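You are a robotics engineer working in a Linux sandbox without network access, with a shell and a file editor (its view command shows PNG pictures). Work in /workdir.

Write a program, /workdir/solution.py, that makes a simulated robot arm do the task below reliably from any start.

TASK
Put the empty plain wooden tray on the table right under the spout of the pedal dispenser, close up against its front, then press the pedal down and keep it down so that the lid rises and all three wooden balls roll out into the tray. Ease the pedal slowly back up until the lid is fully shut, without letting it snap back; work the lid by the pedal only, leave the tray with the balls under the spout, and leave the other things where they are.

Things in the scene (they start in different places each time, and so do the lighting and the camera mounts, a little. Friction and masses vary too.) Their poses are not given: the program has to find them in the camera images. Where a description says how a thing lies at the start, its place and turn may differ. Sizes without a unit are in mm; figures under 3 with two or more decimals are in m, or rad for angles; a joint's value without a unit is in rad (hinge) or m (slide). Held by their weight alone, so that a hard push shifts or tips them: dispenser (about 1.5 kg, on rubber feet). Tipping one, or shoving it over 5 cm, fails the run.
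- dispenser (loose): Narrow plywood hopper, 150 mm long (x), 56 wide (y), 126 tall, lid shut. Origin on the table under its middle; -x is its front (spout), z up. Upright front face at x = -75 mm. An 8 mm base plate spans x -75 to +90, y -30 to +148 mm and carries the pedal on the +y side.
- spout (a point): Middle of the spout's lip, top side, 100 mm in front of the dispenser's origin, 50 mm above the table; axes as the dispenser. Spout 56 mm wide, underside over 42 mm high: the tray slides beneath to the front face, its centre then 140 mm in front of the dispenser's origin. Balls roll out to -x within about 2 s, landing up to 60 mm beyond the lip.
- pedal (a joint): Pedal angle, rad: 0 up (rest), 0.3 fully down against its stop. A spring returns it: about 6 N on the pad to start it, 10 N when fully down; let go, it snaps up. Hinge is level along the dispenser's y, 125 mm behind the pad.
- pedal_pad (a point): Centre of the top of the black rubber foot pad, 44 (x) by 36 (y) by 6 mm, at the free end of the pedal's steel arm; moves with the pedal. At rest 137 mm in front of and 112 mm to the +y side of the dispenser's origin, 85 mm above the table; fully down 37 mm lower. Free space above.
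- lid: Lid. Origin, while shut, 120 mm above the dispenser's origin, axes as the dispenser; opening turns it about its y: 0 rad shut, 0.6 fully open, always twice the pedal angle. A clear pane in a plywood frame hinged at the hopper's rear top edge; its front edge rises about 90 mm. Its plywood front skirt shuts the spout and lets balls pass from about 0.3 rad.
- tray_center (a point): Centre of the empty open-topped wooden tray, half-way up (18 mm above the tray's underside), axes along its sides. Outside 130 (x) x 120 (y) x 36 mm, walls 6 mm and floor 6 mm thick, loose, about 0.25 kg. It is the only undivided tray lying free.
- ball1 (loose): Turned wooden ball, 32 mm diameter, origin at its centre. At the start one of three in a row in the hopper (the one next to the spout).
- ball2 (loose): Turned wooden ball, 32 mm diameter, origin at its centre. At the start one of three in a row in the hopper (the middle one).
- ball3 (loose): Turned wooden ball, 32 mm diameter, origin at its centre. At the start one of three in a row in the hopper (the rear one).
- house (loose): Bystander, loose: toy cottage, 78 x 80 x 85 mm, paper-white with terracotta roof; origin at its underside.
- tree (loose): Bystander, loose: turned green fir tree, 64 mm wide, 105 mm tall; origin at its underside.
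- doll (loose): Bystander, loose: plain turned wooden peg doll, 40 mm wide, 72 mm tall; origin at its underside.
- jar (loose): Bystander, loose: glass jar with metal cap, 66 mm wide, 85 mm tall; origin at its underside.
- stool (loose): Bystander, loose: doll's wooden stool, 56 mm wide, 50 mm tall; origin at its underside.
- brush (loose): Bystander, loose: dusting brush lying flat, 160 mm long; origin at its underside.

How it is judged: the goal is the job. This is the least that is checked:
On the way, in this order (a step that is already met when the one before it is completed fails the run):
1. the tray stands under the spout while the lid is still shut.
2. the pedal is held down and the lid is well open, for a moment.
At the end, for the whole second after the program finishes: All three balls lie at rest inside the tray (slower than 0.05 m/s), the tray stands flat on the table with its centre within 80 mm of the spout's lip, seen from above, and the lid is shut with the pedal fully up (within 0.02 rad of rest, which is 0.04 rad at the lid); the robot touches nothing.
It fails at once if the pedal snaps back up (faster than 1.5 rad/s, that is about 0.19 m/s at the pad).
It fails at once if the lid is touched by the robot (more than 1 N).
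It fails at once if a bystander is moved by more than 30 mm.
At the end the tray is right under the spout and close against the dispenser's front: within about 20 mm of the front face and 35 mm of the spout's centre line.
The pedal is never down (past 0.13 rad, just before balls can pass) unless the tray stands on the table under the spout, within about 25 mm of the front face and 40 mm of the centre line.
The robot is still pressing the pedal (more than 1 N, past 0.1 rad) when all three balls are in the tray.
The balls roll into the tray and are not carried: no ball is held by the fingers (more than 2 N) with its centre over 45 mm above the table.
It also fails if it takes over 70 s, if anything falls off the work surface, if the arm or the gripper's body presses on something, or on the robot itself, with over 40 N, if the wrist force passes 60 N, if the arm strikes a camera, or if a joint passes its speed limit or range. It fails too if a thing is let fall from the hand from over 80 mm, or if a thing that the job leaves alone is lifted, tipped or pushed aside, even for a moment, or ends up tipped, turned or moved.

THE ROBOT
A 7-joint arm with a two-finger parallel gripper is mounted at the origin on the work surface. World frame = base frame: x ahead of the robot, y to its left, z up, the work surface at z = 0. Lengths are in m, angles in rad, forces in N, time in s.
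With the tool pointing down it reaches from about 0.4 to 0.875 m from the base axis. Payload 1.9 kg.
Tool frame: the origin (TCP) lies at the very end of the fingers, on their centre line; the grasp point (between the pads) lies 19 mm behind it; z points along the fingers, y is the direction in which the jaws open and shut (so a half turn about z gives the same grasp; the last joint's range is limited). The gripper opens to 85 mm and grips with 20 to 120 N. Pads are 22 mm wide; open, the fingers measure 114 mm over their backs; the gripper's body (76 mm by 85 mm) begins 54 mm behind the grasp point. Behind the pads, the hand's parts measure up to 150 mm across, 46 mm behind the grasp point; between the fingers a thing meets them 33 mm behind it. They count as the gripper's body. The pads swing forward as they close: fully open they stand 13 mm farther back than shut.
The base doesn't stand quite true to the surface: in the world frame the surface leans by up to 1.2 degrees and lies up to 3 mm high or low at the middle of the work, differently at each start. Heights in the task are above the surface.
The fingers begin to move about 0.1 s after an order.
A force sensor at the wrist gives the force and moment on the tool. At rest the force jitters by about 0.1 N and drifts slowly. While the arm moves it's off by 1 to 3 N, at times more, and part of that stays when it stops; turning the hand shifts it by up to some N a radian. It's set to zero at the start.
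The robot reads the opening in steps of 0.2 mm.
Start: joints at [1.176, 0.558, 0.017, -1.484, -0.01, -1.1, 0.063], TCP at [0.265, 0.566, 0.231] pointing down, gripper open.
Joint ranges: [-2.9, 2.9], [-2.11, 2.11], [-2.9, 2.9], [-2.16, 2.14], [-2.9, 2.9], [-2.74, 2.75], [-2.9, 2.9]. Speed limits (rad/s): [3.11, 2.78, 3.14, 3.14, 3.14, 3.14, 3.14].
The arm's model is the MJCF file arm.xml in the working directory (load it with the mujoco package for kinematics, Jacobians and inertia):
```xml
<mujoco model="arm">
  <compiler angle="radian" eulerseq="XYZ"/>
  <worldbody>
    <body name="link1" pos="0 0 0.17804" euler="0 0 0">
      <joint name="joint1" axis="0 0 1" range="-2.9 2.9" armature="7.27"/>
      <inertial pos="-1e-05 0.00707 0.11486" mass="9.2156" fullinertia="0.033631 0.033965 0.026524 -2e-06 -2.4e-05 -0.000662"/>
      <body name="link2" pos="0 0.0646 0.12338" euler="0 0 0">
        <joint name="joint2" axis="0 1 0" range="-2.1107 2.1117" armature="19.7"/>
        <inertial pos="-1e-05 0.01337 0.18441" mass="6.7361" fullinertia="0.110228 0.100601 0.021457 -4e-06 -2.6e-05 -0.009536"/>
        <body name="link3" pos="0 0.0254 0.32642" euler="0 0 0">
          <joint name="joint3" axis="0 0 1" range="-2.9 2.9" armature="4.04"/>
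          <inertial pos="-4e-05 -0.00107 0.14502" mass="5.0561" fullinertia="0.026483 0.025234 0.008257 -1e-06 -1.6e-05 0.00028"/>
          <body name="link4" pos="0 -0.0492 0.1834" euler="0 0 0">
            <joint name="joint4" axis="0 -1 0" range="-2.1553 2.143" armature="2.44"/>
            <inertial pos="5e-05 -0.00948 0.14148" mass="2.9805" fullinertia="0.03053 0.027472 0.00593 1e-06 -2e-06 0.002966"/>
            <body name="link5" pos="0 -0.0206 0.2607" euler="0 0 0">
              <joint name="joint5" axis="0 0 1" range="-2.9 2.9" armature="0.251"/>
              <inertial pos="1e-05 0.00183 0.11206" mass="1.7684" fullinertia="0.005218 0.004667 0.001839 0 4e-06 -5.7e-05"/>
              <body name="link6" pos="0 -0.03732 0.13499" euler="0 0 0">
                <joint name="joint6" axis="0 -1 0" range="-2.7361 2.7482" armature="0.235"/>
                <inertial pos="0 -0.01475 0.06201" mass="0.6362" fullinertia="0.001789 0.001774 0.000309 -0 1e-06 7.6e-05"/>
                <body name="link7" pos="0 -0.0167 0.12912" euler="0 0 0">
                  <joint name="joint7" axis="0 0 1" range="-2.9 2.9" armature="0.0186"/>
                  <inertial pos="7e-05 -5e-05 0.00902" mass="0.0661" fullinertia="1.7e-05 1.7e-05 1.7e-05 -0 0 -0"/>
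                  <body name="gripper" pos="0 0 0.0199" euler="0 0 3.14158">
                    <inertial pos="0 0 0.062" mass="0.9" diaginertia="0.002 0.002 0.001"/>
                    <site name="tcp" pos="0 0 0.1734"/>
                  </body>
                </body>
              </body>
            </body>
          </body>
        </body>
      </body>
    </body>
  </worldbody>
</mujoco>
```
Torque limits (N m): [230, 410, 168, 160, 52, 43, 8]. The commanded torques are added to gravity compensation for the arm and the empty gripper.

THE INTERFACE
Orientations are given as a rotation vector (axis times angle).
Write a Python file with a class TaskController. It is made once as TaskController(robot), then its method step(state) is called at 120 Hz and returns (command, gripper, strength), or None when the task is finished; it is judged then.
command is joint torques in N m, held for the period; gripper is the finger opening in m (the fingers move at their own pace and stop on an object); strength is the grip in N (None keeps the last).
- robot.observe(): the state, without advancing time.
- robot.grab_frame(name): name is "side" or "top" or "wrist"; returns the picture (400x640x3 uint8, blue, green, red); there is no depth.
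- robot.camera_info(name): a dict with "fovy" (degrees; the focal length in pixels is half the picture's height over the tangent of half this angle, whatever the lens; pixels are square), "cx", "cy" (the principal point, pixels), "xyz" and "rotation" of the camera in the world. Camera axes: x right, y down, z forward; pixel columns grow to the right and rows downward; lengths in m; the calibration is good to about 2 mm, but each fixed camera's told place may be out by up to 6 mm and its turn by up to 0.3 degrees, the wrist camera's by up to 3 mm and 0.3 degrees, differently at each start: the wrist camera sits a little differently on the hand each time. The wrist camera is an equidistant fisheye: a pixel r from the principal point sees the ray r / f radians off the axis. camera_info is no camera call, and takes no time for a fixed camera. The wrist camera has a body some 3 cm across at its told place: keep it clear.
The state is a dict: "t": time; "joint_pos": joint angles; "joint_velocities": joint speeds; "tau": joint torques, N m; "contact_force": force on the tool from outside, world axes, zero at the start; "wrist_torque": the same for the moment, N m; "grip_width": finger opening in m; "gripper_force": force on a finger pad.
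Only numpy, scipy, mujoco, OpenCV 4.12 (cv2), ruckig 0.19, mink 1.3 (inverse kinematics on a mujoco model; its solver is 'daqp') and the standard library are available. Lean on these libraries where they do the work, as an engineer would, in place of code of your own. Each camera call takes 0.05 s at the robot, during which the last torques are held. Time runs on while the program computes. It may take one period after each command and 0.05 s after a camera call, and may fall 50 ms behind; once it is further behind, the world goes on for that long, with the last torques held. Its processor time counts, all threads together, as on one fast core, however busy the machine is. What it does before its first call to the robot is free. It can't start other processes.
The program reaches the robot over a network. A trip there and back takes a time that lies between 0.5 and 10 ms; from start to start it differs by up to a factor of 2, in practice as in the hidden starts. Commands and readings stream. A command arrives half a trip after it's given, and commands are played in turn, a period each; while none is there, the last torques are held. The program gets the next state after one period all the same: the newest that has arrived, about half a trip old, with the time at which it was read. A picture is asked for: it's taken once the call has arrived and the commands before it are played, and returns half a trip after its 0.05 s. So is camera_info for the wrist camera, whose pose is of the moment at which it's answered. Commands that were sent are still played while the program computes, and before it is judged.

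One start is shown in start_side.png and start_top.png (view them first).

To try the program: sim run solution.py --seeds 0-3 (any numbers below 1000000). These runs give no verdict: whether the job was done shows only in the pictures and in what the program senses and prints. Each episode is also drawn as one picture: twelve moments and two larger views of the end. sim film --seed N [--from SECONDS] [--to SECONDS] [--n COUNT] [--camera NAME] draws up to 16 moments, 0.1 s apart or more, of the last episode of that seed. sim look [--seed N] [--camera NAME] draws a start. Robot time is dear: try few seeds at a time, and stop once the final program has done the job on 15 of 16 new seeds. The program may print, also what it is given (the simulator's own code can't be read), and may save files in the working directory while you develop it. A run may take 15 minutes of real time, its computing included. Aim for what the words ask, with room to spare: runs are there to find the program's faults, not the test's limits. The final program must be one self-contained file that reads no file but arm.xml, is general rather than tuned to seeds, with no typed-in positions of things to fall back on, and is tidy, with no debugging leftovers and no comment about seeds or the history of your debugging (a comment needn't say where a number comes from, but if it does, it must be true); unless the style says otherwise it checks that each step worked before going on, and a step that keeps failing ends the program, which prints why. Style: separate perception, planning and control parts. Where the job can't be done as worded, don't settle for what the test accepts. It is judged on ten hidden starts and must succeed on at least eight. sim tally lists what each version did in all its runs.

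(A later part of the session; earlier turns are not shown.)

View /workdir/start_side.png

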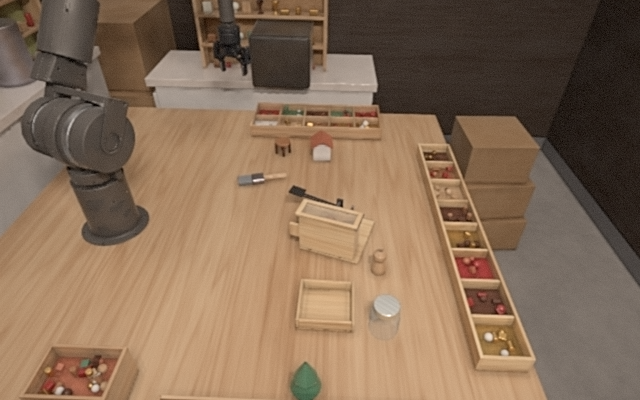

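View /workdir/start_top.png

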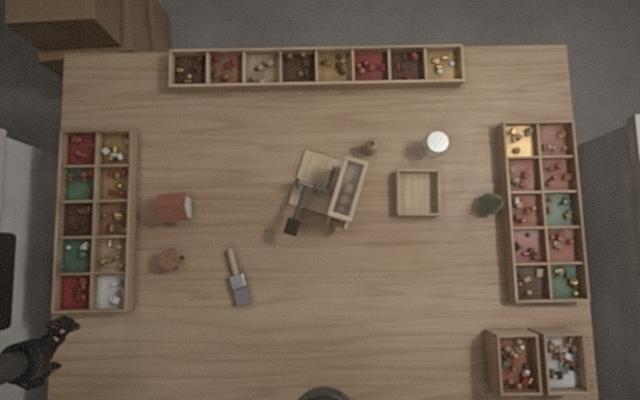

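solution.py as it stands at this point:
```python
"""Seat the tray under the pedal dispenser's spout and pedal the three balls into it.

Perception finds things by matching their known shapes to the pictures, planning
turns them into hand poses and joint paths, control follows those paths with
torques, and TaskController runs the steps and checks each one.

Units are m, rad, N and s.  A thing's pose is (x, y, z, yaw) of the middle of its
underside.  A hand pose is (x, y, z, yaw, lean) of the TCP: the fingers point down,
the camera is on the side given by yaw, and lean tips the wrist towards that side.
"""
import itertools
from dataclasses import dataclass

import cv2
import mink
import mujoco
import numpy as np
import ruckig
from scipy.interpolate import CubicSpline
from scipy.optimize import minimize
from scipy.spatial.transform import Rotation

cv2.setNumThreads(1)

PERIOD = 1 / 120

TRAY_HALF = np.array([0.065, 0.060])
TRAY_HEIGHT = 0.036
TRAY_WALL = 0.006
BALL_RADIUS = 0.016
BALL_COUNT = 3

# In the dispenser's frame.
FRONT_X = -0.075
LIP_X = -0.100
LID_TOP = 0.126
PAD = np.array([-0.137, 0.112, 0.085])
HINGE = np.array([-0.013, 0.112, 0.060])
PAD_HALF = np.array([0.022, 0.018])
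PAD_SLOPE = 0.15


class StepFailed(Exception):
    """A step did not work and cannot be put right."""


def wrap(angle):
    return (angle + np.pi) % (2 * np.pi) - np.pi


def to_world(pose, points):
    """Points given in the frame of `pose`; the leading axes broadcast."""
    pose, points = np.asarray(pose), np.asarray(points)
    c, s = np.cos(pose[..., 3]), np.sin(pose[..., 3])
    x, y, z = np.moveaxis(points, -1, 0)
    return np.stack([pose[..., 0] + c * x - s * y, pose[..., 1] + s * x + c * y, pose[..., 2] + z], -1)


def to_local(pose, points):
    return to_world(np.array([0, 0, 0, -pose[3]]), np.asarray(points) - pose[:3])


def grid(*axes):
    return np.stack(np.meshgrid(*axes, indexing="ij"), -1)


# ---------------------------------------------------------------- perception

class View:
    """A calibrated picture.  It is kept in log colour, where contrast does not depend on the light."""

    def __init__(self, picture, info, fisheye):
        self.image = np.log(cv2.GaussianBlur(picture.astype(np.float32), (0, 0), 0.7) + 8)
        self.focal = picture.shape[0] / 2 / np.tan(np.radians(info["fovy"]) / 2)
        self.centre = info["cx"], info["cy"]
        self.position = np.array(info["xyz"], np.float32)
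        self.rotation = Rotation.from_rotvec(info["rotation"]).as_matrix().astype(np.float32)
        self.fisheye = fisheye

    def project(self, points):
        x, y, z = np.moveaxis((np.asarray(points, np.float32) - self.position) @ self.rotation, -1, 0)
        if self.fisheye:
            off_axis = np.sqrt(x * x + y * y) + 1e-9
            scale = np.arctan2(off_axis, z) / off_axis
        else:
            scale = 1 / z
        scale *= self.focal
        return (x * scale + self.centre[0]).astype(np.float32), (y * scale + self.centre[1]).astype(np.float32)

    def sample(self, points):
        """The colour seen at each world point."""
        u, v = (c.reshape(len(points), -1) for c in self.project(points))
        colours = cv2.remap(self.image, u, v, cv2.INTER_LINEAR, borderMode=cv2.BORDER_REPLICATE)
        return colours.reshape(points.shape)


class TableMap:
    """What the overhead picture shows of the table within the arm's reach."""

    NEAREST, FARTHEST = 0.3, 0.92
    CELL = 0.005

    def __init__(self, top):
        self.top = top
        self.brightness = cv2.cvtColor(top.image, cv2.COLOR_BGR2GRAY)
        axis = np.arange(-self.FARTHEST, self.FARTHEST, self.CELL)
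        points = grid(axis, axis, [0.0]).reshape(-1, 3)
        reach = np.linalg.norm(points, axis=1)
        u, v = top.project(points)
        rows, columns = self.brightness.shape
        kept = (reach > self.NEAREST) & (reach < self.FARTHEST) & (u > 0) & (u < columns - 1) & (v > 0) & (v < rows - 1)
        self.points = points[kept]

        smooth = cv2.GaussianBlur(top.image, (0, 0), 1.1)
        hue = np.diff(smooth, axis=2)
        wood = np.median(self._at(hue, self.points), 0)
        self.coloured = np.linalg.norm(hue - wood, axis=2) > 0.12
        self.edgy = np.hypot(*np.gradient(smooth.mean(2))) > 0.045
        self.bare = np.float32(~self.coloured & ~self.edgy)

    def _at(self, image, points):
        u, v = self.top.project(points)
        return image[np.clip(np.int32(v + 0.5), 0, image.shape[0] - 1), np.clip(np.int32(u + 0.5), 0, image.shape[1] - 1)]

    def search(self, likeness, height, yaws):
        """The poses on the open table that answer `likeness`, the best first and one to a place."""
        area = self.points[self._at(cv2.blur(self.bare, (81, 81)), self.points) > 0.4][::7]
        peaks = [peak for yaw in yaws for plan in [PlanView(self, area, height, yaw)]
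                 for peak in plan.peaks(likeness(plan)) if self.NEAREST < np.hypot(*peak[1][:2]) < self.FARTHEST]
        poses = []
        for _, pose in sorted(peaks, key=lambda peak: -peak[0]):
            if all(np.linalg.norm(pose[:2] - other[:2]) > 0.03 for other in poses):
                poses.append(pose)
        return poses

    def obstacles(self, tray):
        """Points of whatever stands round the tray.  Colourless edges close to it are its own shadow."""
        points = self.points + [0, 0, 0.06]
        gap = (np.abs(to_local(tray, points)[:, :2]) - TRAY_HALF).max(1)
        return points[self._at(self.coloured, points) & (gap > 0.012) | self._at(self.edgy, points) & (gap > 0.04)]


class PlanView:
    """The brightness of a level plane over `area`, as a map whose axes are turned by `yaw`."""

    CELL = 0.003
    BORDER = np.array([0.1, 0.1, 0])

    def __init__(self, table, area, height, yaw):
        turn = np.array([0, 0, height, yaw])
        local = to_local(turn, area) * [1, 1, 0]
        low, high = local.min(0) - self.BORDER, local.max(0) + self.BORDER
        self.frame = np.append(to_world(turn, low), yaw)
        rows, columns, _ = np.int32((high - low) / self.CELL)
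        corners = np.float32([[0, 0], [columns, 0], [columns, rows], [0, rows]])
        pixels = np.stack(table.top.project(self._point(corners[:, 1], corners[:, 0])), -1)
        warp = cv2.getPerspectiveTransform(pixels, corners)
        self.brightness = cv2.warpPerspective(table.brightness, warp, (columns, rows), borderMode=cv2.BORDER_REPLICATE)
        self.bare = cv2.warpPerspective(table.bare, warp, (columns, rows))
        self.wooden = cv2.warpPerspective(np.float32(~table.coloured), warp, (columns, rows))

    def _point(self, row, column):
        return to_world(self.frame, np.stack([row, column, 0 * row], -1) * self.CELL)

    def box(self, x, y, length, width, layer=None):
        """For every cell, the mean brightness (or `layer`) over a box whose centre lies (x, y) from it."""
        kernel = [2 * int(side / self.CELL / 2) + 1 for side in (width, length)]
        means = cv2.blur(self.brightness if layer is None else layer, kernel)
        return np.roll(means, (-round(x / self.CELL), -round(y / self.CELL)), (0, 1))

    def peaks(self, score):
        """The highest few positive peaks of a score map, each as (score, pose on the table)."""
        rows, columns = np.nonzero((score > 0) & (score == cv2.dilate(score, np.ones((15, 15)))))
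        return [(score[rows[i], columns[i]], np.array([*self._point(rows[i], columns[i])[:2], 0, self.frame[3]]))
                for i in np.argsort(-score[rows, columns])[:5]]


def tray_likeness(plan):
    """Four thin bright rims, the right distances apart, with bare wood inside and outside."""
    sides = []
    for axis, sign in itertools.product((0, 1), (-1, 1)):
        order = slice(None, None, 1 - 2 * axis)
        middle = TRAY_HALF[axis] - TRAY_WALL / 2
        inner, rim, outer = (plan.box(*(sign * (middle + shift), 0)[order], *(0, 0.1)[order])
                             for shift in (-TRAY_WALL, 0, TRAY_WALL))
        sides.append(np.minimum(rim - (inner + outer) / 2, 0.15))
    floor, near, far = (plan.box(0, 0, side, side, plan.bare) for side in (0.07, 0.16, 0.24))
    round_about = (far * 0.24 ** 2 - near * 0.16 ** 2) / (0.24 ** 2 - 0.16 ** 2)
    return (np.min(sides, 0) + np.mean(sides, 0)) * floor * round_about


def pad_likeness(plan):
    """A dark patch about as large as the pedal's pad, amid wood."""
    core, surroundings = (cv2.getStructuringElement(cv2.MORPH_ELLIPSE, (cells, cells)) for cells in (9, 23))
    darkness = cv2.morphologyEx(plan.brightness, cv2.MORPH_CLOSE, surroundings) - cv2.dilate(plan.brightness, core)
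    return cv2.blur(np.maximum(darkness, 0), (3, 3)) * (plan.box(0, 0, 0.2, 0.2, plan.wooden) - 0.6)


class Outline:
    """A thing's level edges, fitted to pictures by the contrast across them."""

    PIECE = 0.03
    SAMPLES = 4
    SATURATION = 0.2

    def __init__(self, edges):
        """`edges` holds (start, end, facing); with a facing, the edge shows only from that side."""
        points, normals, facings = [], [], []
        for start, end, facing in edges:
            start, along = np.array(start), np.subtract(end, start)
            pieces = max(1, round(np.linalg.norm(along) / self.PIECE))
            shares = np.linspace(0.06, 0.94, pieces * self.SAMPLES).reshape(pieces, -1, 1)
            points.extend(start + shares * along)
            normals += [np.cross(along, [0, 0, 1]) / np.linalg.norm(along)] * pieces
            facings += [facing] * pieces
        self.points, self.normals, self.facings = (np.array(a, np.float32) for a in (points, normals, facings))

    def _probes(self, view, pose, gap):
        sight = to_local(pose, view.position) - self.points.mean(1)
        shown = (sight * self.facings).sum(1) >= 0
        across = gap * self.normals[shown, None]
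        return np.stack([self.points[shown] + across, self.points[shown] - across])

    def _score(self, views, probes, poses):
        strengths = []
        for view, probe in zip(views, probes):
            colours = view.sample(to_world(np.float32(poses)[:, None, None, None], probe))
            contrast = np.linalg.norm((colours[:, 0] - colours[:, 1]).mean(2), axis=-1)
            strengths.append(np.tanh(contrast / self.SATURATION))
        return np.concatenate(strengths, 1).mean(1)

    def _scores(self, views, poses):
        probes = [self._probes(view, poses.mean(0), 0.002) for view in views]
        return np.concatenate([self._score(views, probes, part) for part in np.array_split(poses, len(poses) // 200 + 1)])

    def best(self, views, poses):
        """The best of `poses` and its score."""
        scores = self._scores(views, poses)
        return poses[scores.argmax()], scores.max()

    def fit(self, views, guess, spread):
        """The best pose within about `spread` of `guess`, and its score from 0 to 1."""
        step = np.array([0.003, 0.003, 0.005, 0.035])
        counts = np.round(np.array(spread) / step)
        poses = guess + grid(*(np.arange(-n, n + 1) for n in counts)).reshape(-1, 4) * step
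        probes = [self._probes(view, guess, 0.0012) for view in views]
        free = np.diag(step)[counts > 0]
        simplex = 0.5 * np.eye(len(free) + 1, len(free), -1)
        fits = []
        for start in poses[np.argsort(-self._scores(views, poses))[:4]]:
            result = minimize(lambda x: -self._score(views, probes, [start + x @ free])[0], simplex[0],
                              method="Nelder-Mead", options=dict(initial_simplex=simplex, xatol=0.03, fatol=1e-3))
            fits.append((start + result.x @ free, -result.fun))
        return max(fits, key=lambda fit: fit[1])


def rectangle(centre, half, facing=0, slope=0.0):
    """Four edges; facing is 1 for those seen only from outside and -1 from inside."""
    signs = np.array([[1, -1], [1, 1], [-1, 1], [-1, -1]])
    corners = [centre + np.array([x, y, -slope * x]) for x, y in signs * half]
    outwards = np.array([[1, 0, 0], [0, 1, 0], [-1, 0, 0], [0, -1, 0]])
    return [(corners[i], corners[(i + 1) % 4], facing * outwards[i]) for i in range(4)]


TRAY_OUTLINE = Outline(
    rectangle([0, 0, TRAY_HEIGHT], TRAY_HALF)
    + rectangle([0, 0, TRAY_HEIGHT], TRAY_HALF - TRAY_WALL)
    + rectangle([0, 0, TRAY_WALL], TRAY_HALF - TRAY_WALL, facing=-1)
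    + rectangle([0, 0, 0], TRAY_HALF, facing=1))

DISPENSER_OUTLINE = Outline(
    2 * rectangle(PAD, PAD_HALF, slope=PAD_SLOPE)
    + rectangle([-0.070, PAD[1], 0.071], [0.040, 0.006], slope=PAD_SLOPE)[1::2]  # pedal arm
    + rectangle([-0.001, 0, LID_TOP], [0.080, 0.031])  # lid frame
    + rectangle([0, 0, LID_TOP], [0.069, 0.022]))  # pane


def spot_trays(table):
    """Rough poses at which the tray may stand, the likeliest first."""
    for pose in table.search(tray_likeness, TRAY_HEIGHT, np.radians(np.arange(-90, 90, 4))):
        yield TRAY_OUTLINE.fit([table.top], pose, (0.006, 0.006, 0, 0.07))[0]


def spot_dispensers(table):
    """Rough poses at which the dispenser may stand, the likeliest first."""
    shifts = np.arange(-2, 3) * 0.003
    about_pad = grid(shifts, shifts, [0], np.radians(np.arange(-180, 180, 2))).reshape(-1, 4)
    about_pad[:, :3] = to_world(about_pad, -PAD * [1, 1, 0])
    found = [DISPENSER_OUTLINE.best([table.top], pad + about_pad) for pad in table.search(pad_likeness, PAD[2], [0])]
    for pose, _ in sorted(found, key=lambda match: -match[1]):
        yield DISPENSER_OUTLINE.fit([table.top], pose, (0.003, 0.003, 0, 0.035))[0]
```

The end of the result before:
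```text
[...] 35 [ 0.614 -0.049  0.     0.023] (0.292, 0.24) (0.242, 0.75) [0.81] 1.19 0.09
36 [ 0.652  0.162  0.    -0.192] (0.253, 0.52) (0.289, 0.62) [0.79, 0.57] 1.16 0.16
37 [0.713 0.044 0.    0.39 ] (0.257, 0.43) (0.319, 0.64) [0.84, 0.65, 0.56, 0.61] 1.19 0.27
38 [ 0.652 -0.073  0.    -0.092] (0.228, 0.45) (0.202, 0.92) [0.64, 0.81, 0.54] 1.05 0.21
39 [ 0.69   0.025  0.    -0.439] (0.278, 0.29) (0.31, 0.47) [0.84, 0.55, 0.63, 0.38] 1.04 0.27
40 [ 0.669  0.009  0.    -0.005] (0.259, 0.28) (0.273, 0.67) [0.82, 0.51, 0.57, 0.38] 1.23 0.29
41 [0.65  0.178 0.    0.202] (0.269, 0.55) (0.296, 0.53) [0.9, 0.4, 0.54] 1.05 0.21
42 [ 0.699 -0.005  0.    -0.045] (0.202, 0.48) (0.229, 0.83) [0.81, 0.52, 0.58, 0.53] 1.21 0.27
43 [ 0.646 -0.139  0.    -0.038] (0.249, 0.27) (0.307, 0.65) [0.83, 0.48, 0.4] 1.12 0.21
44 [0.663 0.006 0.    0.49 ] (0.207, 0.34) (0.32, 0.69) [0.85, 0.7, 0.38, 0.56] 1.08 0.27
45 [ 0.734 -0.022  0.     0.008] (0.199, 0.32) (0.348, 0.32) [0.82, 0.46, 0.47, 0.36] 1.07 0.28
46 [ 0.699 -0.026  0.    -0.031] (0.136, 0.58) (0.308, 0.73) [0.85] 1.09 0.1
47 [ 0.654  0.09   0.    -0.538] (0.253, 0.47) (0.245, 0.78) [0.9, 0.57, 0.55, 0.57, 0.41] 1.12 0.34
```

```bash
cd /workdir; cat > plot.py <<'E'
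import numpy as np,cv2
def plot(t,panels,fn,W=1700,H=230):
    out=[]
    for name,Y in panels:
        Y=np.asarray(Y).reshape(len(t),-1);im=np.full((H,W,3),255,'u1');lo,hi=Y.min(),Y.max()+1e-9
        X=(t-t[0])/(t[-1]-t[0])*(W-70)+60
        for s in np.arange(np.ceil(t[0]),t[-1]):
            x=int((s-t[0])/(t[-1]-t[0])*(W-70)+60);cv2.line(im,(x,0),(x,H),(225,)*3);cv2.putText(im,f'{s:.0f}',(x,H-2),0,.4,(0,0,0))
        for y in np.linspace(lo,hi,5):
            r=int(H-15-(y-lo)/(hi-lo)*(H-30));cv2.line(im,(60,r),(W,r),(225,)*3);cv2.putText(im,f'{y:.3g}',(0,r+4),0,.4,(0,0,0))
        for y,c in zip(Y.T,[(0,0,255),(0,160,0),(255,0,0),(0,160,220),(200,0,200),(160,160,0),(0,0,0)]):
            cv2.polylines(im,[np.int32(np.c_[X,H-15-(y-lo)/(hi-lo)*(H-30)])],False,c,1,cv2.LINE_AA)
        cv2.putText(im,name,(70,14),0,.5,(0,0,0));out.append(im)
    cv2.imwrite(fn,np.vstack(out))
E
python -c "
from plot import *;import pickle,glob
A,B=[np.array(pickle.load(open(f,'rb'))[1]) for f in sorted(glob.glob('data/cap*'))];n=min(len(A),len(B));A=A[:n];B=B[:n]
plot(A[:,0],[('F0',A[:,36:39]),('F1',B[:,36:39]),('v',A[:,22:29]),('e',A[:,1:8]-A[:,8:15])],'pics/p.png')"
```

View /workdir/pics/p.png

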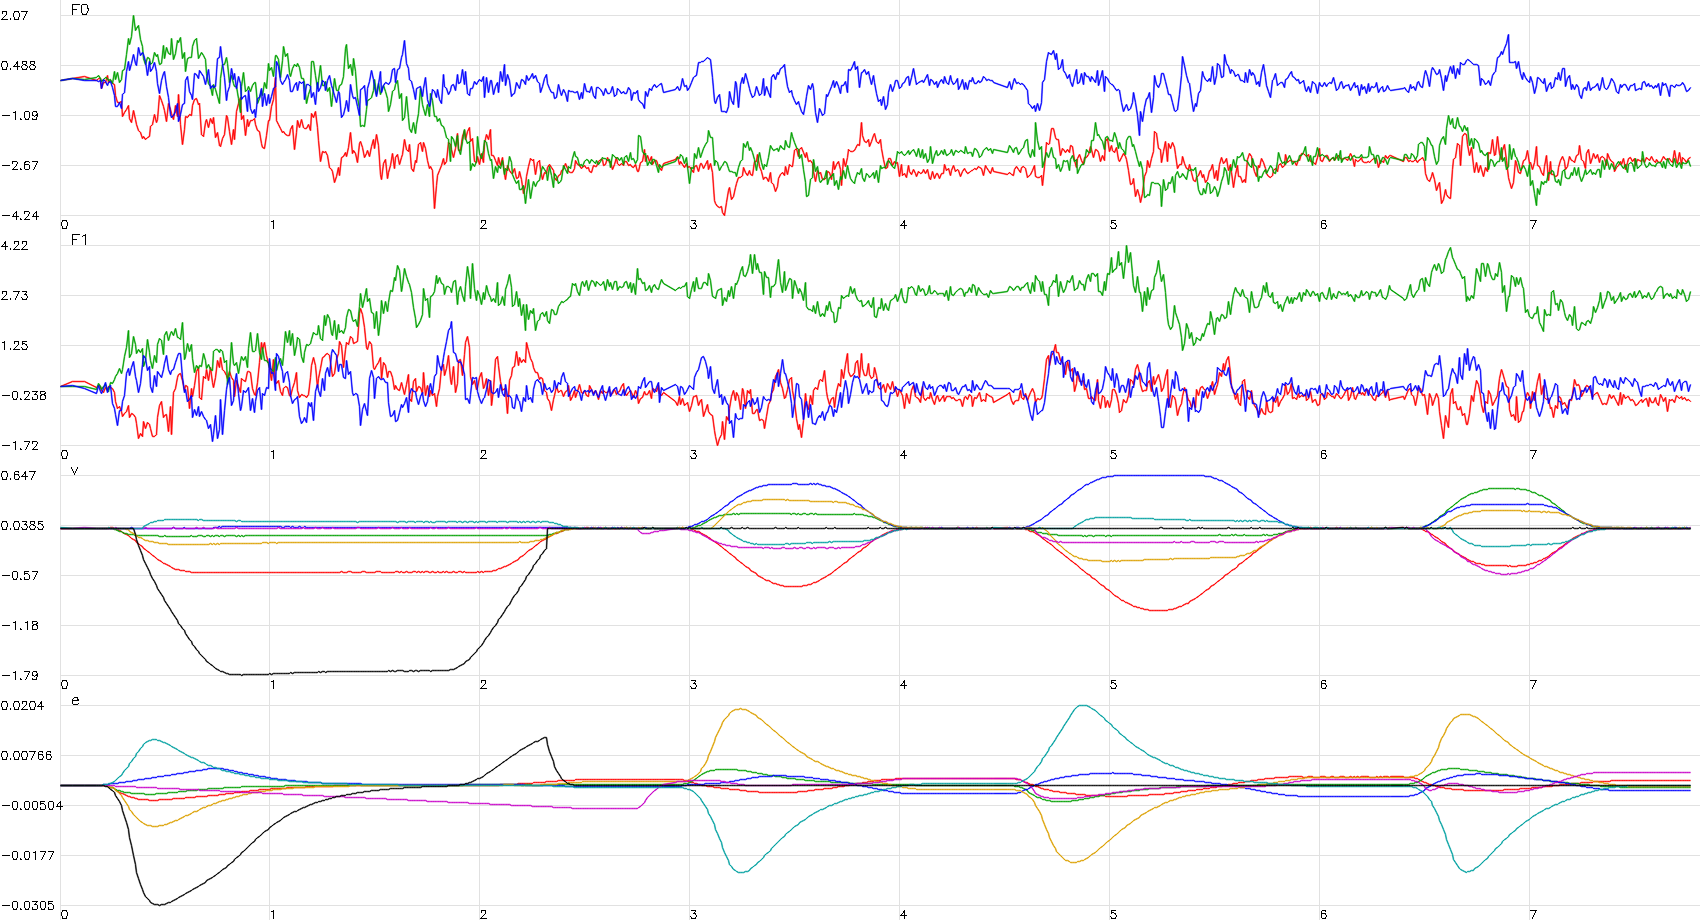

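```bash
cd /workdir; python - <<'E'
s=open('solution.py').read()
s=s.replace("[:5]]\n\n\ndef tray_l","[:10]]\n\n\ndef tray_l").replace("        return poses\n","        return poses[:6]\n")
s+='''

def count_balls(view, tray):
    return 3


# ------------------------------------------------------------------ planning

TRAVEL_HEIGHT = 0.2
CARRY_LIFT = 0.15
GRASP_HEIGHT = 0.014
STANDOFF = FRONT_X - LIP_X + 0.010
HAND_HALF = np.array([0.045, 0.075])
PRESS_ANGLE = 0.28


def hand_at(frame, point, turn=0.0, lean=0.0):
    """The hand pose at a point of `frame`, turned from that frame's x axis."""
    return np.array([*to_world(frame, point), frame[3] + turn, lean])


def raised(hand, rise):
    return hand + [0, 0, rise, 0, 0]


def advanced(hand, distance):
    """The hand moved level, towards its camera's side."""
    return hand + [distance * np.cos(hand[3]), distance * np.sin(hand[3]), 0, 0, 0]


def poses_between(start, end):
    """Hand poses from start to end, swinging round the base so as to stay within reach."""
    def polar(hand):
        bearing = np.arctan2(hand[1], hand[0])
        return np.array([np.hypot(hand[0], hand[1]), bearing, hand[2], wrap(hand[3] - bearing), hand[4]])

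    count = 3 + int(np.linalg.norm(end[:3] - start[:3]) / 0.1)
    radius, bearing, z, twist, lean = np.linspace(polar(start), polar(end), count).T
    return np.stack([radius * np.cos(bearing), radius * np.sin(bearing), z, bearing + twist, lean], 1)


class Kinematics:
    """Joint angles for hand poses, with the elbow kept upright."""

    def __init__(self, model):
        self.configuration = mink.Configuration(model)
        self.tool = mink.FrameTask("tcp", "site", position_cost=1.0, orientation_cost=0.5, lm_damping=0.1)
        self.elbow = mink.PostureTask(model, cost=np.eye(7)[2])
        self.elbow.set_target(np.zeros(7))
        self.limits = [mink.ConfigurationLimit(model, min_distance_from_limits=0.03)]

    def hand(self, joints):
        self.configuration.update(joints)
        tool = self.configuration.get_transform_frame_to_world("tcp", "site").as_matrix()
        return np.array([*tool[:3, 3], np.arctan2(tool[1, 0], tool[0, 0]), -np.arcsin(tool[2, 0])])

    def joints(self, hand, near=None):
        """The joint angles, or None if the pose is out of reach."""
        if near is None:
            bearing = np.arctan2(hand[1], hand[0])
            near = np.array([bearing, 0.6, 0, -1.7, 0, -0.85, np.clip(wrap(bearing - hand[3]), -2.8, 2.8)])
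        rotation = mink.SO3.from_rpy_radians(np.pi, hand[4], hand[3])
        self.tool.set_target(mink.SE3.from_rotation_and_translation(rotation, hand[:3]))
        self.configuration.update(near)
        for _ in range(20):
            step = mink.solve_ik(self.configuration, [self.tool, self.elbow], 1.0, "daqp", 1e-6, limits=self.limits)
            self.configuration.integrate_inplace(step, 1.0)
            if np.abs(self.tool.compute_error(self.configuration)).max() < 2e-5:
                return self.configuration.q
        return None

    def path(self, joints, hands):
        """A joint spline over 0..1 from `joints` through the rest of the hand poses."""
        knots = [joints]
        for hand in hands[1:]:
            knots.append(self.joints(hand, knots[-1]))
            if knots[-1] is None:
                raise StepFailed(f"the hand cannot reach {hand[:3].round(3)}")
        return CubicSpline(np.linspace(0, 1, len(knots)), knots)


@dataclass
class Grasp:
    """A pinch on the middle of the wall that is to end up on the side away from the pedal."""

    quarter_turns: int
    lean: float

    @property
    def half(self):
        return np.roll(TRAY_HALF, self.quarter_turns)

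    def hand(self, tray):
        frame = tray + [0, 0, 0, self.quarter_turns * np.pi / 2]
        return hand_at(frame, [0, TRAY_WALL / 2 - self.half[1], GRASP_HEIGHT], lean=self.lean)

    def seat(self, dispenser):
        """The tray's pose against the dispenser's front."""
        return np.append(to_world(dispenser, [FRONT_X - self.half[0], 0, 0]),
                         dispenser[3] - self.quarter_turns * np.pi / 2)

    def seat_error(self, tray, dispenser):
        """The tray's gap to the dispenser's front, and its offset from the spout's centre line."""
        x, y, _ = to_local(dispenser, tray[:3])
        return FRONT_X - self.half[0] - x, y


def choose_grasp(kinematics, tray, dispenser, obstacles):
    """The grasp with room round the hand that can be reached both at the tray and before the spout.

    Leaning the wrist outwards lets the fingers reach closer to the base.
    """
    hopper = grid(np.linspace(LIP_X, 0.09, 20), np.linspace(-0.03, 0.15, 19), [0]).reshape(-1, 3)
    obstacles = np.vstack([obstacles, to_world(dispenser, hopper)])
    options = []
    for quarter_turns in range(4):
        for lean in np.linspace(0, 0.12, 7):
            grasp = Grasp(quarter_turns, lean)
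            pick, place = grasp.hand(tray), grasp.hand(grasp.seat(dispenser))
            if any(kinematics.joints(raised(hand, -0.012)) is None for hand in (pick, advanced(place, -STANDOFF))):
                continue
            room = (np.abs(to_local(pick[:4], obstacles)[:, :2]) - HAND_HALF).max(1).min()
            turn = abs(wrap(place[3] - pick[3]))
            if room > 0:
                options.append((min(room, 0.035) - 0.1 * lean - 0.005 * (quarter_turns % 2) - 0.002 * turn, grasp))
            break
    if not options:
        raise StepFailed("no wall of the tray is both within reach and clear of other things")
    return max(options, key=lambda option: option[0])[1]


def tray_viewpoints(tray):
    bearing = np.arctan2(tray[1], tray[0])
    radius = max(np.hypot(tray[0], tray[1]) - 0.04, 0.42)
    return [hand_at(np.array([0, 0, 0, bearing]), [radius, y, TRAVEL_HEIGHT]) for y in (0.06, -0.06)]


def dispenser_viewpoints(dispenser):
    """The last one looks down on the place before the spout."""
    return [hand_at(dispenser, [x, 0.1, 0.22], -np.pi / 2) for x in (0.0, -0.14)]


def hand_on_pad(dispenser):
    """Fingertips on the pad, with the camera over the tray and the hand's narrow side to the lid."""
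    return hand_at(dispenser, PAD, -np.pi / 2)


def pedal_stroke(dispenser, contact, first, last):
    """Hand poses that follow the pad round its hinge, given the pose that touches it at rest."""
    angles = np.linspace(first, last, 5)
    shifts = Rotation.from_euler("y", -angles).apply(PAD - HINGE) - (PAD - HINGE)
    return contact + np.pad(to_world(dispenser * [0, 0, 0, 1], shifts), ((0, 0), (0, 2)))


def pedal_angle(contact, hand):
    return (contact[2] - hand[2]) / np.linalg.norm(PAD - HINGE)


# ------------------------------------------------------------------- control

class Servo:
    """Computed-torque joint control with the joints' friction fed forward."""

    BANDWIDTH = np.array([20, 20, 20, 22, 26, 26, 30])
    DRY_FRICTION = np.array([13.8, 21.4, 10.4, 13.9, 4.2, 2.0, 0.58])
    VISCOUS_FRICTION = np.array([14.8, 25.0, 11.3, 9.3, 1.8, 0.6, 0.27])
    TORQUE_LIMITS = np.array([230, 410, 168, 160, 52, 43, 8])

    def __init__(self, model):
        self.model, self.data = model, mujoco.MjData(model)
        self.integral = np.zeros(7)

    def _inverse_dynamics(self, position, velocity, acceleration):
        self.data.qpos, self.data.qvel, self.data.qacc = position, velocity, acceleration
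        mujoco.mj_inverse(self.model, self.data)
        return self.data.qfrc_inverse.copy()

    def track(self, state, position, velocity, acceleration):
        error = position - state["joint_pos"]
        self.integral = np.clip(self.integral + 3 * PERIOD * error, -0.003, 0.003)
        acceleration = (acceleration + self.BANDWIDTH ** 2 * (error + self.integral)
                        + 1.7 * self.BANDWIDTH * (velocity - state["joint_velocities"]))
        friction = (0.9 * self.DRY_FRICTION * np.tanh((velocity + 6 * error) / 0.008)
                    + self.VISCOUS_FRICTION * velocity)
        torque = self._inverse_dynamics(state["joint_pos"], velocity, acceleration) + friction
        return np.clip(torque, -0.8 * self.TORQUE_LIMITS, 0.8 * self.TORQUE_LIMITS)

    def bear(self, state, force):
        """Torques that only bear a force on the tool, and leave the joints' friction to hold them."""
        self.integral[:] = 0
        self._inverse_dynamics(state["joint_pos"], np.zeros(7), np.zeros(7))
        jacobian = np.zeros((3, 7))
        mujoco.mj_jacSite(self.model, self.data, jacobian, None, self.model.site("tcp").id)
        return -jacobian.T @ force


class Arm:
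    """The arm's motions.  Each is a generator that yields one period's torques at a time."""

    JOINT_SPEED = np.array([1.0, 1.0, 1.0, 1.0, 1.2, 1.2, 1.6])
    RAMP = 0.35
    FORCE_LIMIT = 25.0

    def __init__(self, model, kinematics, state):
        self.servo, self.kinematics = Servo(model), kinematics
        self.state = state
        self.force = np.zeros(3)
        self.joints = np.array(state["joint_pos"])
        self.opening, self.strength = state["grip_width"], None

    def update(self, state):
        self.state = state
        self.force = self.force + 0.3 * (state["contact_force"] - self.force)

    @property
    def target(self):
        return self.kinematics.hand(self.joints)

    @property
    def hand(self):
        return self.kinematics.hand(np.array(self.state["joint_pos"]))

    def hold(self, duration):
        """Stay put.  Returns the mean force over the later half of the time."""
        forces = []
        for _ in range(round(duration / PERIOD)):
            yield self.servo.track(self.state, self.joints, np.zeros(7), np.zeros(7))
            forces.append(self.state["contact_force"])
        return np.mean(forces[len(forces) // 2:], 0)

    def rest(self, load=(0.0, 0.0, 0.0)):
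        """Come to rest on torques that may be held for long, as during pictures and computing."""
        yield from self.hold(0.15)
        for _ in range(8):
            yield self.servo.bear(self.state, np.array(load))

    def follow(self, hands, speed, until=None):
        """Pass through the hand poses.  If `until()` comes true, stop and return the pose where it did."""
        path = self.kinematics.path(self.joints, hands)
        length = np.linalg.norm(np.diff(hands[:, :3], axis=0), axis=1).sum()
        slopes = np.abs(path(np.linspace(0, 1, 20), 1)).max(0)
        rate = 1 / max(length / speed, (slopes / self.JOINT_SPEED).max(), 0.1)
        ramp = self.RAMP if until is None else 0.05
        timing, given, progress = ruckig.Ruckig(1, PERIOD), ruckig.InputParameter(1), ruckig.OutputParameter(1)
        given.target_position, given.max_velocity = [1.0], [rate]
        given.max_acceleration, given.max_jerk = [rate / ramp], [3 * rate / ramp ** 2]
        stopped_at, result = None, ruckig.Result.Working
        while result == ruckig.Result.Working:
            if np.linalg.norm(self.force) > self.FORCE_LIMIT:
                raise StepFailed("the hand ran into something")
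            if until and stopped_at is None and until():
                stopped_at = self.hand
                given.control_interface = ruckig.ControlInterface.Velocity
            result = timing.update(given, progress)
            progress.pass_to_input(given)
            s, ds, dds = progress.new_position[0], progress.new_velocity[0], progress.new_acceleration[0]
            self.joints = path(s)
            yield self.servo.track(self.state, self.joints, path(s, 1) * ds, path(s, 1) * dds + path(s, 2) * ds ** 2)
        return stopped_at

    def move(self, hand, speed=0.45, until=None):
        return (yield from self.follow(poses_between(self.target, hand), speed, until))

    def touch(self, hand, speed, threshold):
        """Move towards a pose until something pushes back.  Returns the pose of contact, or None."""
        tare = yield from self.hold(0.25)
        way = hand[:3] - self.target[:3]
        way /= np.linalg.norm(way)
        return (yield from self.move(hand, speed, lambda: (tare - self.force) @ way > threshold))

    def grip(self, opening, strength=None):
        """Order an opening and wait for the fingers to stop.  Returns their opening."""
        self.opening, self.strength = opening, strength
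        yield from self.hold(0.2)
        for _ in range(20):
            before = self.state["grip_width"]
            yield from self.hold(0.12)
            if abs(self.state["grip_width"] - before) < 0.0003:
                break
        return self.state["grip_width"]


# ------------------------------------------------------------------ the task

class TaskController:
    ATTEMPTS = 3
    WIDE_OPEN = 0.085
    AROUND_WALL = 0.034
    GOOD_FIT = 0.5

    def __init__(self, robot):
        model = mujoco.MjModel.from_xml_path("arm.xml")
        model.opt.gravity[:] = 0
        self.kinematics = Kinematics(model)
        self.robot = robot
        self.arm = Arm(model, self.kinematics, robot.observe())
        self.script = self.run()

    def step(self, state):
        self.arm.update(state)
        torque = next(self.script, None)
        return None if torque is None else (torque, self.arm.opening, self.arm.strength)

    def run(self):
        try:
            yield from self.do_job()
            print("Done: the three balls are in the tray under the spout and the lid is shut.")
        except StepFailed as failure:
            print(f"Stopped: {failure}.")
        yield from self.arm.rest()

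    def do_job(self):
        table = TableMap((yield from self.look("top")))
        dispenser = yield from self.locate("dispenser", DISPENSER_OUTLINE, spot_dispensers(table), dispenser_viewpoints)
        tray = yield from self.locate("tray", TRAY_OUTLINE, spot_trays(table), tray_viewpoints)
        grasp = choose_grasp(self.kinematics, tray, dispenser, table.obstacles(tray))
        yield from self.pick_tray(tray, grasp, tray_viewpoints)
        yield from self.carry_tray(grasp, dispenser)
        tray, dispenser = yield from self.seat_tray(grasp, dispenser)
        yield from self.dispense(tray, dispenser, grasp)

    def look(self, camera, load=(0.0, 0.0, 0.0)):
        yield from self.arm.rest(load)
        return View(self.robot.grab_frame(camera), self.robot.camera_info(camera), fisheye=camera == "wrist")

    def look_from(self, viewpoints):
        views = []
        for hand in viewpoints:
            yield from self.arm.move(hand)
            views.append((yield from self.look("wrist")))
        return views

    def locate(self, name, outline, guesses, viewpoints):
        """Measure a thing with the wrist camera at the first rough pose where it really is."""
        for guess in itertools.islice(guesses, self.ATTEMPTS):
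            hands = viewpoints(guess)
            if all(self.kinematics.joints(hand) is not None for hand in hands):
                views = yield from self.look_from(hands)
                pose, score = outline.fit(views, guess, (0.015, 0.015, 0.01, 0.035))
                if score > self.GOOD_FIT:
                    return pose
        raise StepFailed(f"the {name} was not found")

    def holds_wall(self):
        return abs(self.arm.state["grip_width"] - TRAY_WALL) < 0.003

    def pick_tray(self, tray, grasp, viewpoints):
        """Pinch the tray's wall; after a miss, measure the tray again."""
        arm = self.arm
        for _ in range(self.ATTEMPTS):
            hand = grasp.hand(tray)
            arm.opening = self.AROUND_WALL
            yield from arm.move(raised(hand, CARRY_LIFT))
            yield from arm.move(raised(hand, 0.035), 0.25)
            if (yield from arm.touch(hand, 0.04, 5.0)) is None:
                yield from arm.grip(0.0, 70.0)
                if self.holds_wall():
                    return
                yield from arm.grip(self.AROUND_WALL)
            yield from arm.move(raised(hand, CARRY_LIFT), 0.25)
            arm.opening = self.WIDE_OPEN
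            tray = yield from self.locate("tray", TRAY_OUTLINE, [tray], viewpoints)
        raise StepFailed("the fingers did not close on the tray's wall")

    def carry_tray(self, grasp, dispenser):
        """Lift the tray over everything and bring it down to just above the table, short of the spout."""
        arm = self.arm
        before_spout = advanced(grasp.hand(grasp.seat(dispenser)), -STANDOFF)
        for hand, speed in ((raised(arm.target, CARRY_LIFT), 0.2), (raised(before_spout, CARRY_LIFT), 0.3),
                            (raised(before_spout, 0.015), 0.2)):
            yield from arm.move(hand, speed)
            if not self.holds_wall():
                raise StepFailed("the tray slipped from the fingers")

    def lower_tray(self):
        contact = yield from self.arm.touch(raised(self.arm.target, -0.027), 0.015, 3.5)
        if contact is None:
            raise StepFailed("the tray did not meet the table")
        return contact

    def seat_tray(self, grasp, dispenser):
        """Slide the held tray under the spout up to the front and let go.  Returns both poses as then seen."""
        arm = self.arm
        for attempt in range(self.ATTEMPTS):
            if attempt:
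                yield from self.pick_tray(tray, grasp, lambda _: dispenser_viewpoints(dispenser))
                before_spout = advanced(grasp.hand(grasp.seat(dispenser)), -STANDOFF)
                before_spout[2] = arm.target[2] + 0.002
                yield from arm.move(before_spout, 0.04)
            yield from arm.move(raised((yield from self.lower_tray()), 0.002), 0.02)
            contact = yield from arm.touch(advanced(arm.target, STANDOFF + 0.008), 0.015, 3.0)
            if contact is not None:
                yield from arm.move(advanced(contact, -0.001), 0.02)
            yield from arm.move((yield from self.lower_tray()), 0.02)
            yield from arm.grip(self.AROUND_WALL)
            yield from arm.move(raised(arm.target, 0.04), 0.1)
            yield from arm.move(raised(arm.target, CARRY_LIFT - 0.04), 0.25)
            _, tray, dispenser = yield from self.inspect(grasp.seat(dispenser), dispenser)
            if self.is_seated(tray, dispenser, grasp):
                return tray, dispenser
        raise StepFailed("the tray would not go up against the dispenser's front")

    def inspect(self, tray, dispenser):
        """Look down on the tray at the spout and on the shut dispenser.  Returns the view and both poses."""
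        self.arm.opening = self.WIDE_OPEN
        views = yield from self.look_from(dispenser_viewpoints(dispenser)[-1:])
        tray, tray_score = TRAY_OUTLINE.fit(views, tray, (0.039, 0.039, 0, 0.1))
        dispenser, dispenser_score = DISPENSER_OUTLINE.fit(views, dispenser, (0.012, 0.012, 0, 0.07))
        if tray_score < self.GOOD_FIT:
            raise StepFailed("the tray is not to be seen at the spout")
        if dispenser_score < self.GOOD_FIT:
            raise StepFailed("the dispenser is not to be seen in its place with its lid shut")
        return views[0], tray, dispenser

    @staticmethod
    def is_seated(tray, dispenser, grasp):
        gap, offset = grasp.seat_error(tray, dispenser)
        return gap < 0.010 and abs(offset) < 0.015

    def dispense(self, tray, dispenser, grasp):
        """Work the pedal until the balls are out, then check how things are left."""
        for _ in range(2):
            yield from self.work_pedal(tray, dispenser)
            view, tray, dispenser = yield from self.inspect(tray, dispenser)
            if not self.is_seated(tray, dispenser, grasp):
                raise StepFailed("the tray has moved away from the spout")
            balls = count_balls(view, tray)
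            if balls == BALL_COUNT:
                return
        raise StepFailed(f"only {balls} of the balls are to be seen in the tray")

    def work_pedal(self, tray, dispenser):
        """Press the pedal, hold it while the balls roll out and ease it back up."""
        arm = self.arm
        on_pad = hand_on_pad(dispenser)
        yield from arm.grip(0.0, 40.0)
        yield from arm.move(raised(on_pad, 0.1))
        yield from arm.move(raised(on_pad, 0.015), 0.2)
        tare = yield from arm.hold(0.3)
        contact = yield from arm.touch(raised(on_pad, -0.012), 0.012, 2.5)
        if contact is None:
            raise StepFailed("the fingers did not meet the pedal")

        # Stopping short of the pedal's stop, and limiting the push, keeps the dispenser from tipping.
        stroke = pedal_stroke(dispenser, contact, pedal_angle(contact, arm.target), PRESS_ANGLE)
        yield from arm.follow(stroke, 0.02, lambda: (arm.force - tare)[2] > 13.0)
        push = (yield from arm.hold(2.5)) - tare
        depth = pedal_angle(contact, arm.target)
        pressed = depth > 0.2 and push[2] > 4.0
        for _ in range(4 if pressed else 0):
            balls = count_balls((yield from self.look("wrist", push)), tray)
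            yield from arm.hold(0.5)
            if balls == BALL_COUNT:
                break

        yield from arm.follow(pedal_stroke(dispenser, contact, depth, 0.0), 0.014)
        yield from arm.move(raised(contact, 0.006), 0.012)
        yield from arm.move(raised(contact, 0.1), 0.2)
        if not pressed:
            raise StepFailed(f"the pedal did not go down (depth {depth:.2f} rad, push {push[2]:.1f} N)")
'''
open('solution.py','w').write(s)
E
cat > mock.py <<'E'
from solution import *
from plot import plot
import sys,pickle,time
def sim(script,delay=1,fs=1.0):
    m=mujoco.MjModel.from_xml_path('arm.xml');m.opt.gravity[:]=0;m.opt.timestep=PERIOD/8
    m.dof_frictionloss[:]=Servo.DRY_FRICTION*fs;m.dof_damping[:]=Servo.VISCOUS_FRICTION;m.opt.noslip_iterations=5
    d=mujoco.MjData(m);d.qpos[:]=[1.176,0.558,0.017,-1.484,-0.01,-1.1,0.063]
    m2=mujoco.MjModel.from_xml_path('arm.xml');m2.opt.gravity[:]=0
    st=lambda:dict(joint_pos=d.qpos.copy(),joint_velocities=d.qvel+np.random.randn(7)*.0015,contact_force=np.zeros(3),grip_width=.085)
    arm=Arm(m2,Kinematics(m2),st());Q=[np.zeros(7)]*delay;L=[]
    for tau in script(arm):
        Q.append(tau);d.qfrc_applied[:]=Q.pop(0);mujoco.mj_step(m,d,8);arm.update(st());L.append(np.r_[d.time,arm.target,arm.hand,tau/Servo.DRY_FRICTION])
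    return np.array(L)
def sc(a):
    h=np.array([.5,-.1,.2,-1,0]);yield from a.move(h);yield from a.rest();yield from a.move(raised(h,-.15),.25)
    yield from a.touch(raised(h,-.18),.015,3);yield from a.touch(advanced(a.target,.04),.015,3);yield from a.hold(1)
P=[]
for dl,fs in((1,1),(2,1),(2,.8),(1,1.2)):
    L=sim(sc,dl,fs);P.append((f'err {dl} {fs}',np.clip((L[:,1:4]-L[:,6:9])*1e3,-3,3)))
    if fs==.8:P.append(('tau',L[:,11:]))
plot(L[:,0],P,'pics/p.png')
m=mujoco.MjModel.from_xml_path('arm.xml');K=Kinematics(m)
for i,(a,b,ob) in enumerate(pickle.load(open('data/coarse0.pk','rb'))):
    t=time.time()
    try:
        g=choose_grasp(K,a,b,ob);p=g.hand(a);print(i,g.quarter_turns,g.lean,(np.abs(to_local(p[:4],ob)[:,:2])-HAND_HALF).max(1).min().round(3),round(time.time()-t,2),[K.joints(h) is not None for h in tray_viewpoints(a)+dispenser_viewpoints(b)+[raised(hand_on_pad(b),-.05)]].count(False),end=' | ')
    except StepFailed as e: print(i,e)
E
python mock.py
```

View /workdir/pics/p.png

```text
0 2 0.0 0.078 0.01 0 | 1 3 0.0 0.055 0.02 0 | 2 0 0.02 0.062 0.02 0 | 3 0 0.0 0.1 0.03 0 | 4 3 0.0 0.072 0.02 0 | 5 3 0.0 0.089 0.01 0 | 6 2 0.0 0.072 0.01 0 | 7 2 0.0 0.084 0.01 0 | 8 2 0.0 0.06 0.01 0 | 9 0 0.0 0.064 0.01 0 | 10 0 0.0 0.074 0.01 0 | 11 0 0.0 0.112 0.02 0 | 12 0 0.0 0.069 0.01 0 | 13 0 0.0 0.068 0.01 0 | 14 2 0.0 0.061 0.01 0 | 15 0 0.0 0.058 0.01 0 | 16 3 0.0 0.055 0.02 0 | 17 0 0.08 0.039 0.05 0 | 18 2 0.0 0.135 0.01 0 | 19 2 0.0 0.091 0.01 0 | 20 3 0.04 0.083 0.03 0 | 21 0 0.0 0.047 0.03 0 | 22 0 0.0 0.083 0.01 0 | 23 0 0.0 0.058 0.01 0 | 24 0 0.0 0.06 0.02 0 | 25 3 0.0 0.056 0.02 0 | 26 2 0.0 0.061 0.01 0 | 27 1 0.0 0.024 0.02 0 | 28 0 0.0 0.061 0.01 0 | 29 0 0.04 0.032 0.02 0 | 30 2 0.06 0.061 0.03 0 | 31 0 0.0 0.071 0.01 0 | 32 1 0.0 0.065 0.02 0 | 33 2 0.0 0.043 0.01 0 | 34 3 0.04 0.083 0.03 0 | 35 0 0.0 0.04 0.02 0 | 36 2 0.0 0.065 0.01 0 | 37 0 0.0 0.099 0.03 0 | 38 0 0.0 0.055 0.02 0 | 39 0 0.0 0.073 0.01 0 | 40 0 0.0 0.06 0.01 0 | 41 3 0.0 0.066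 0.02 0 | 42 3 0.0 0.057 0.01 0 | 43 2 0.0 0.061 0.01 0 | 44 0 0.0 0.037 0.02 0 | 45 0 0.0 0.1 0.01 0 | 46 2 0.02 0.043 0.01 0 | 47 0 0.0 0.051 0.02 0 |
```

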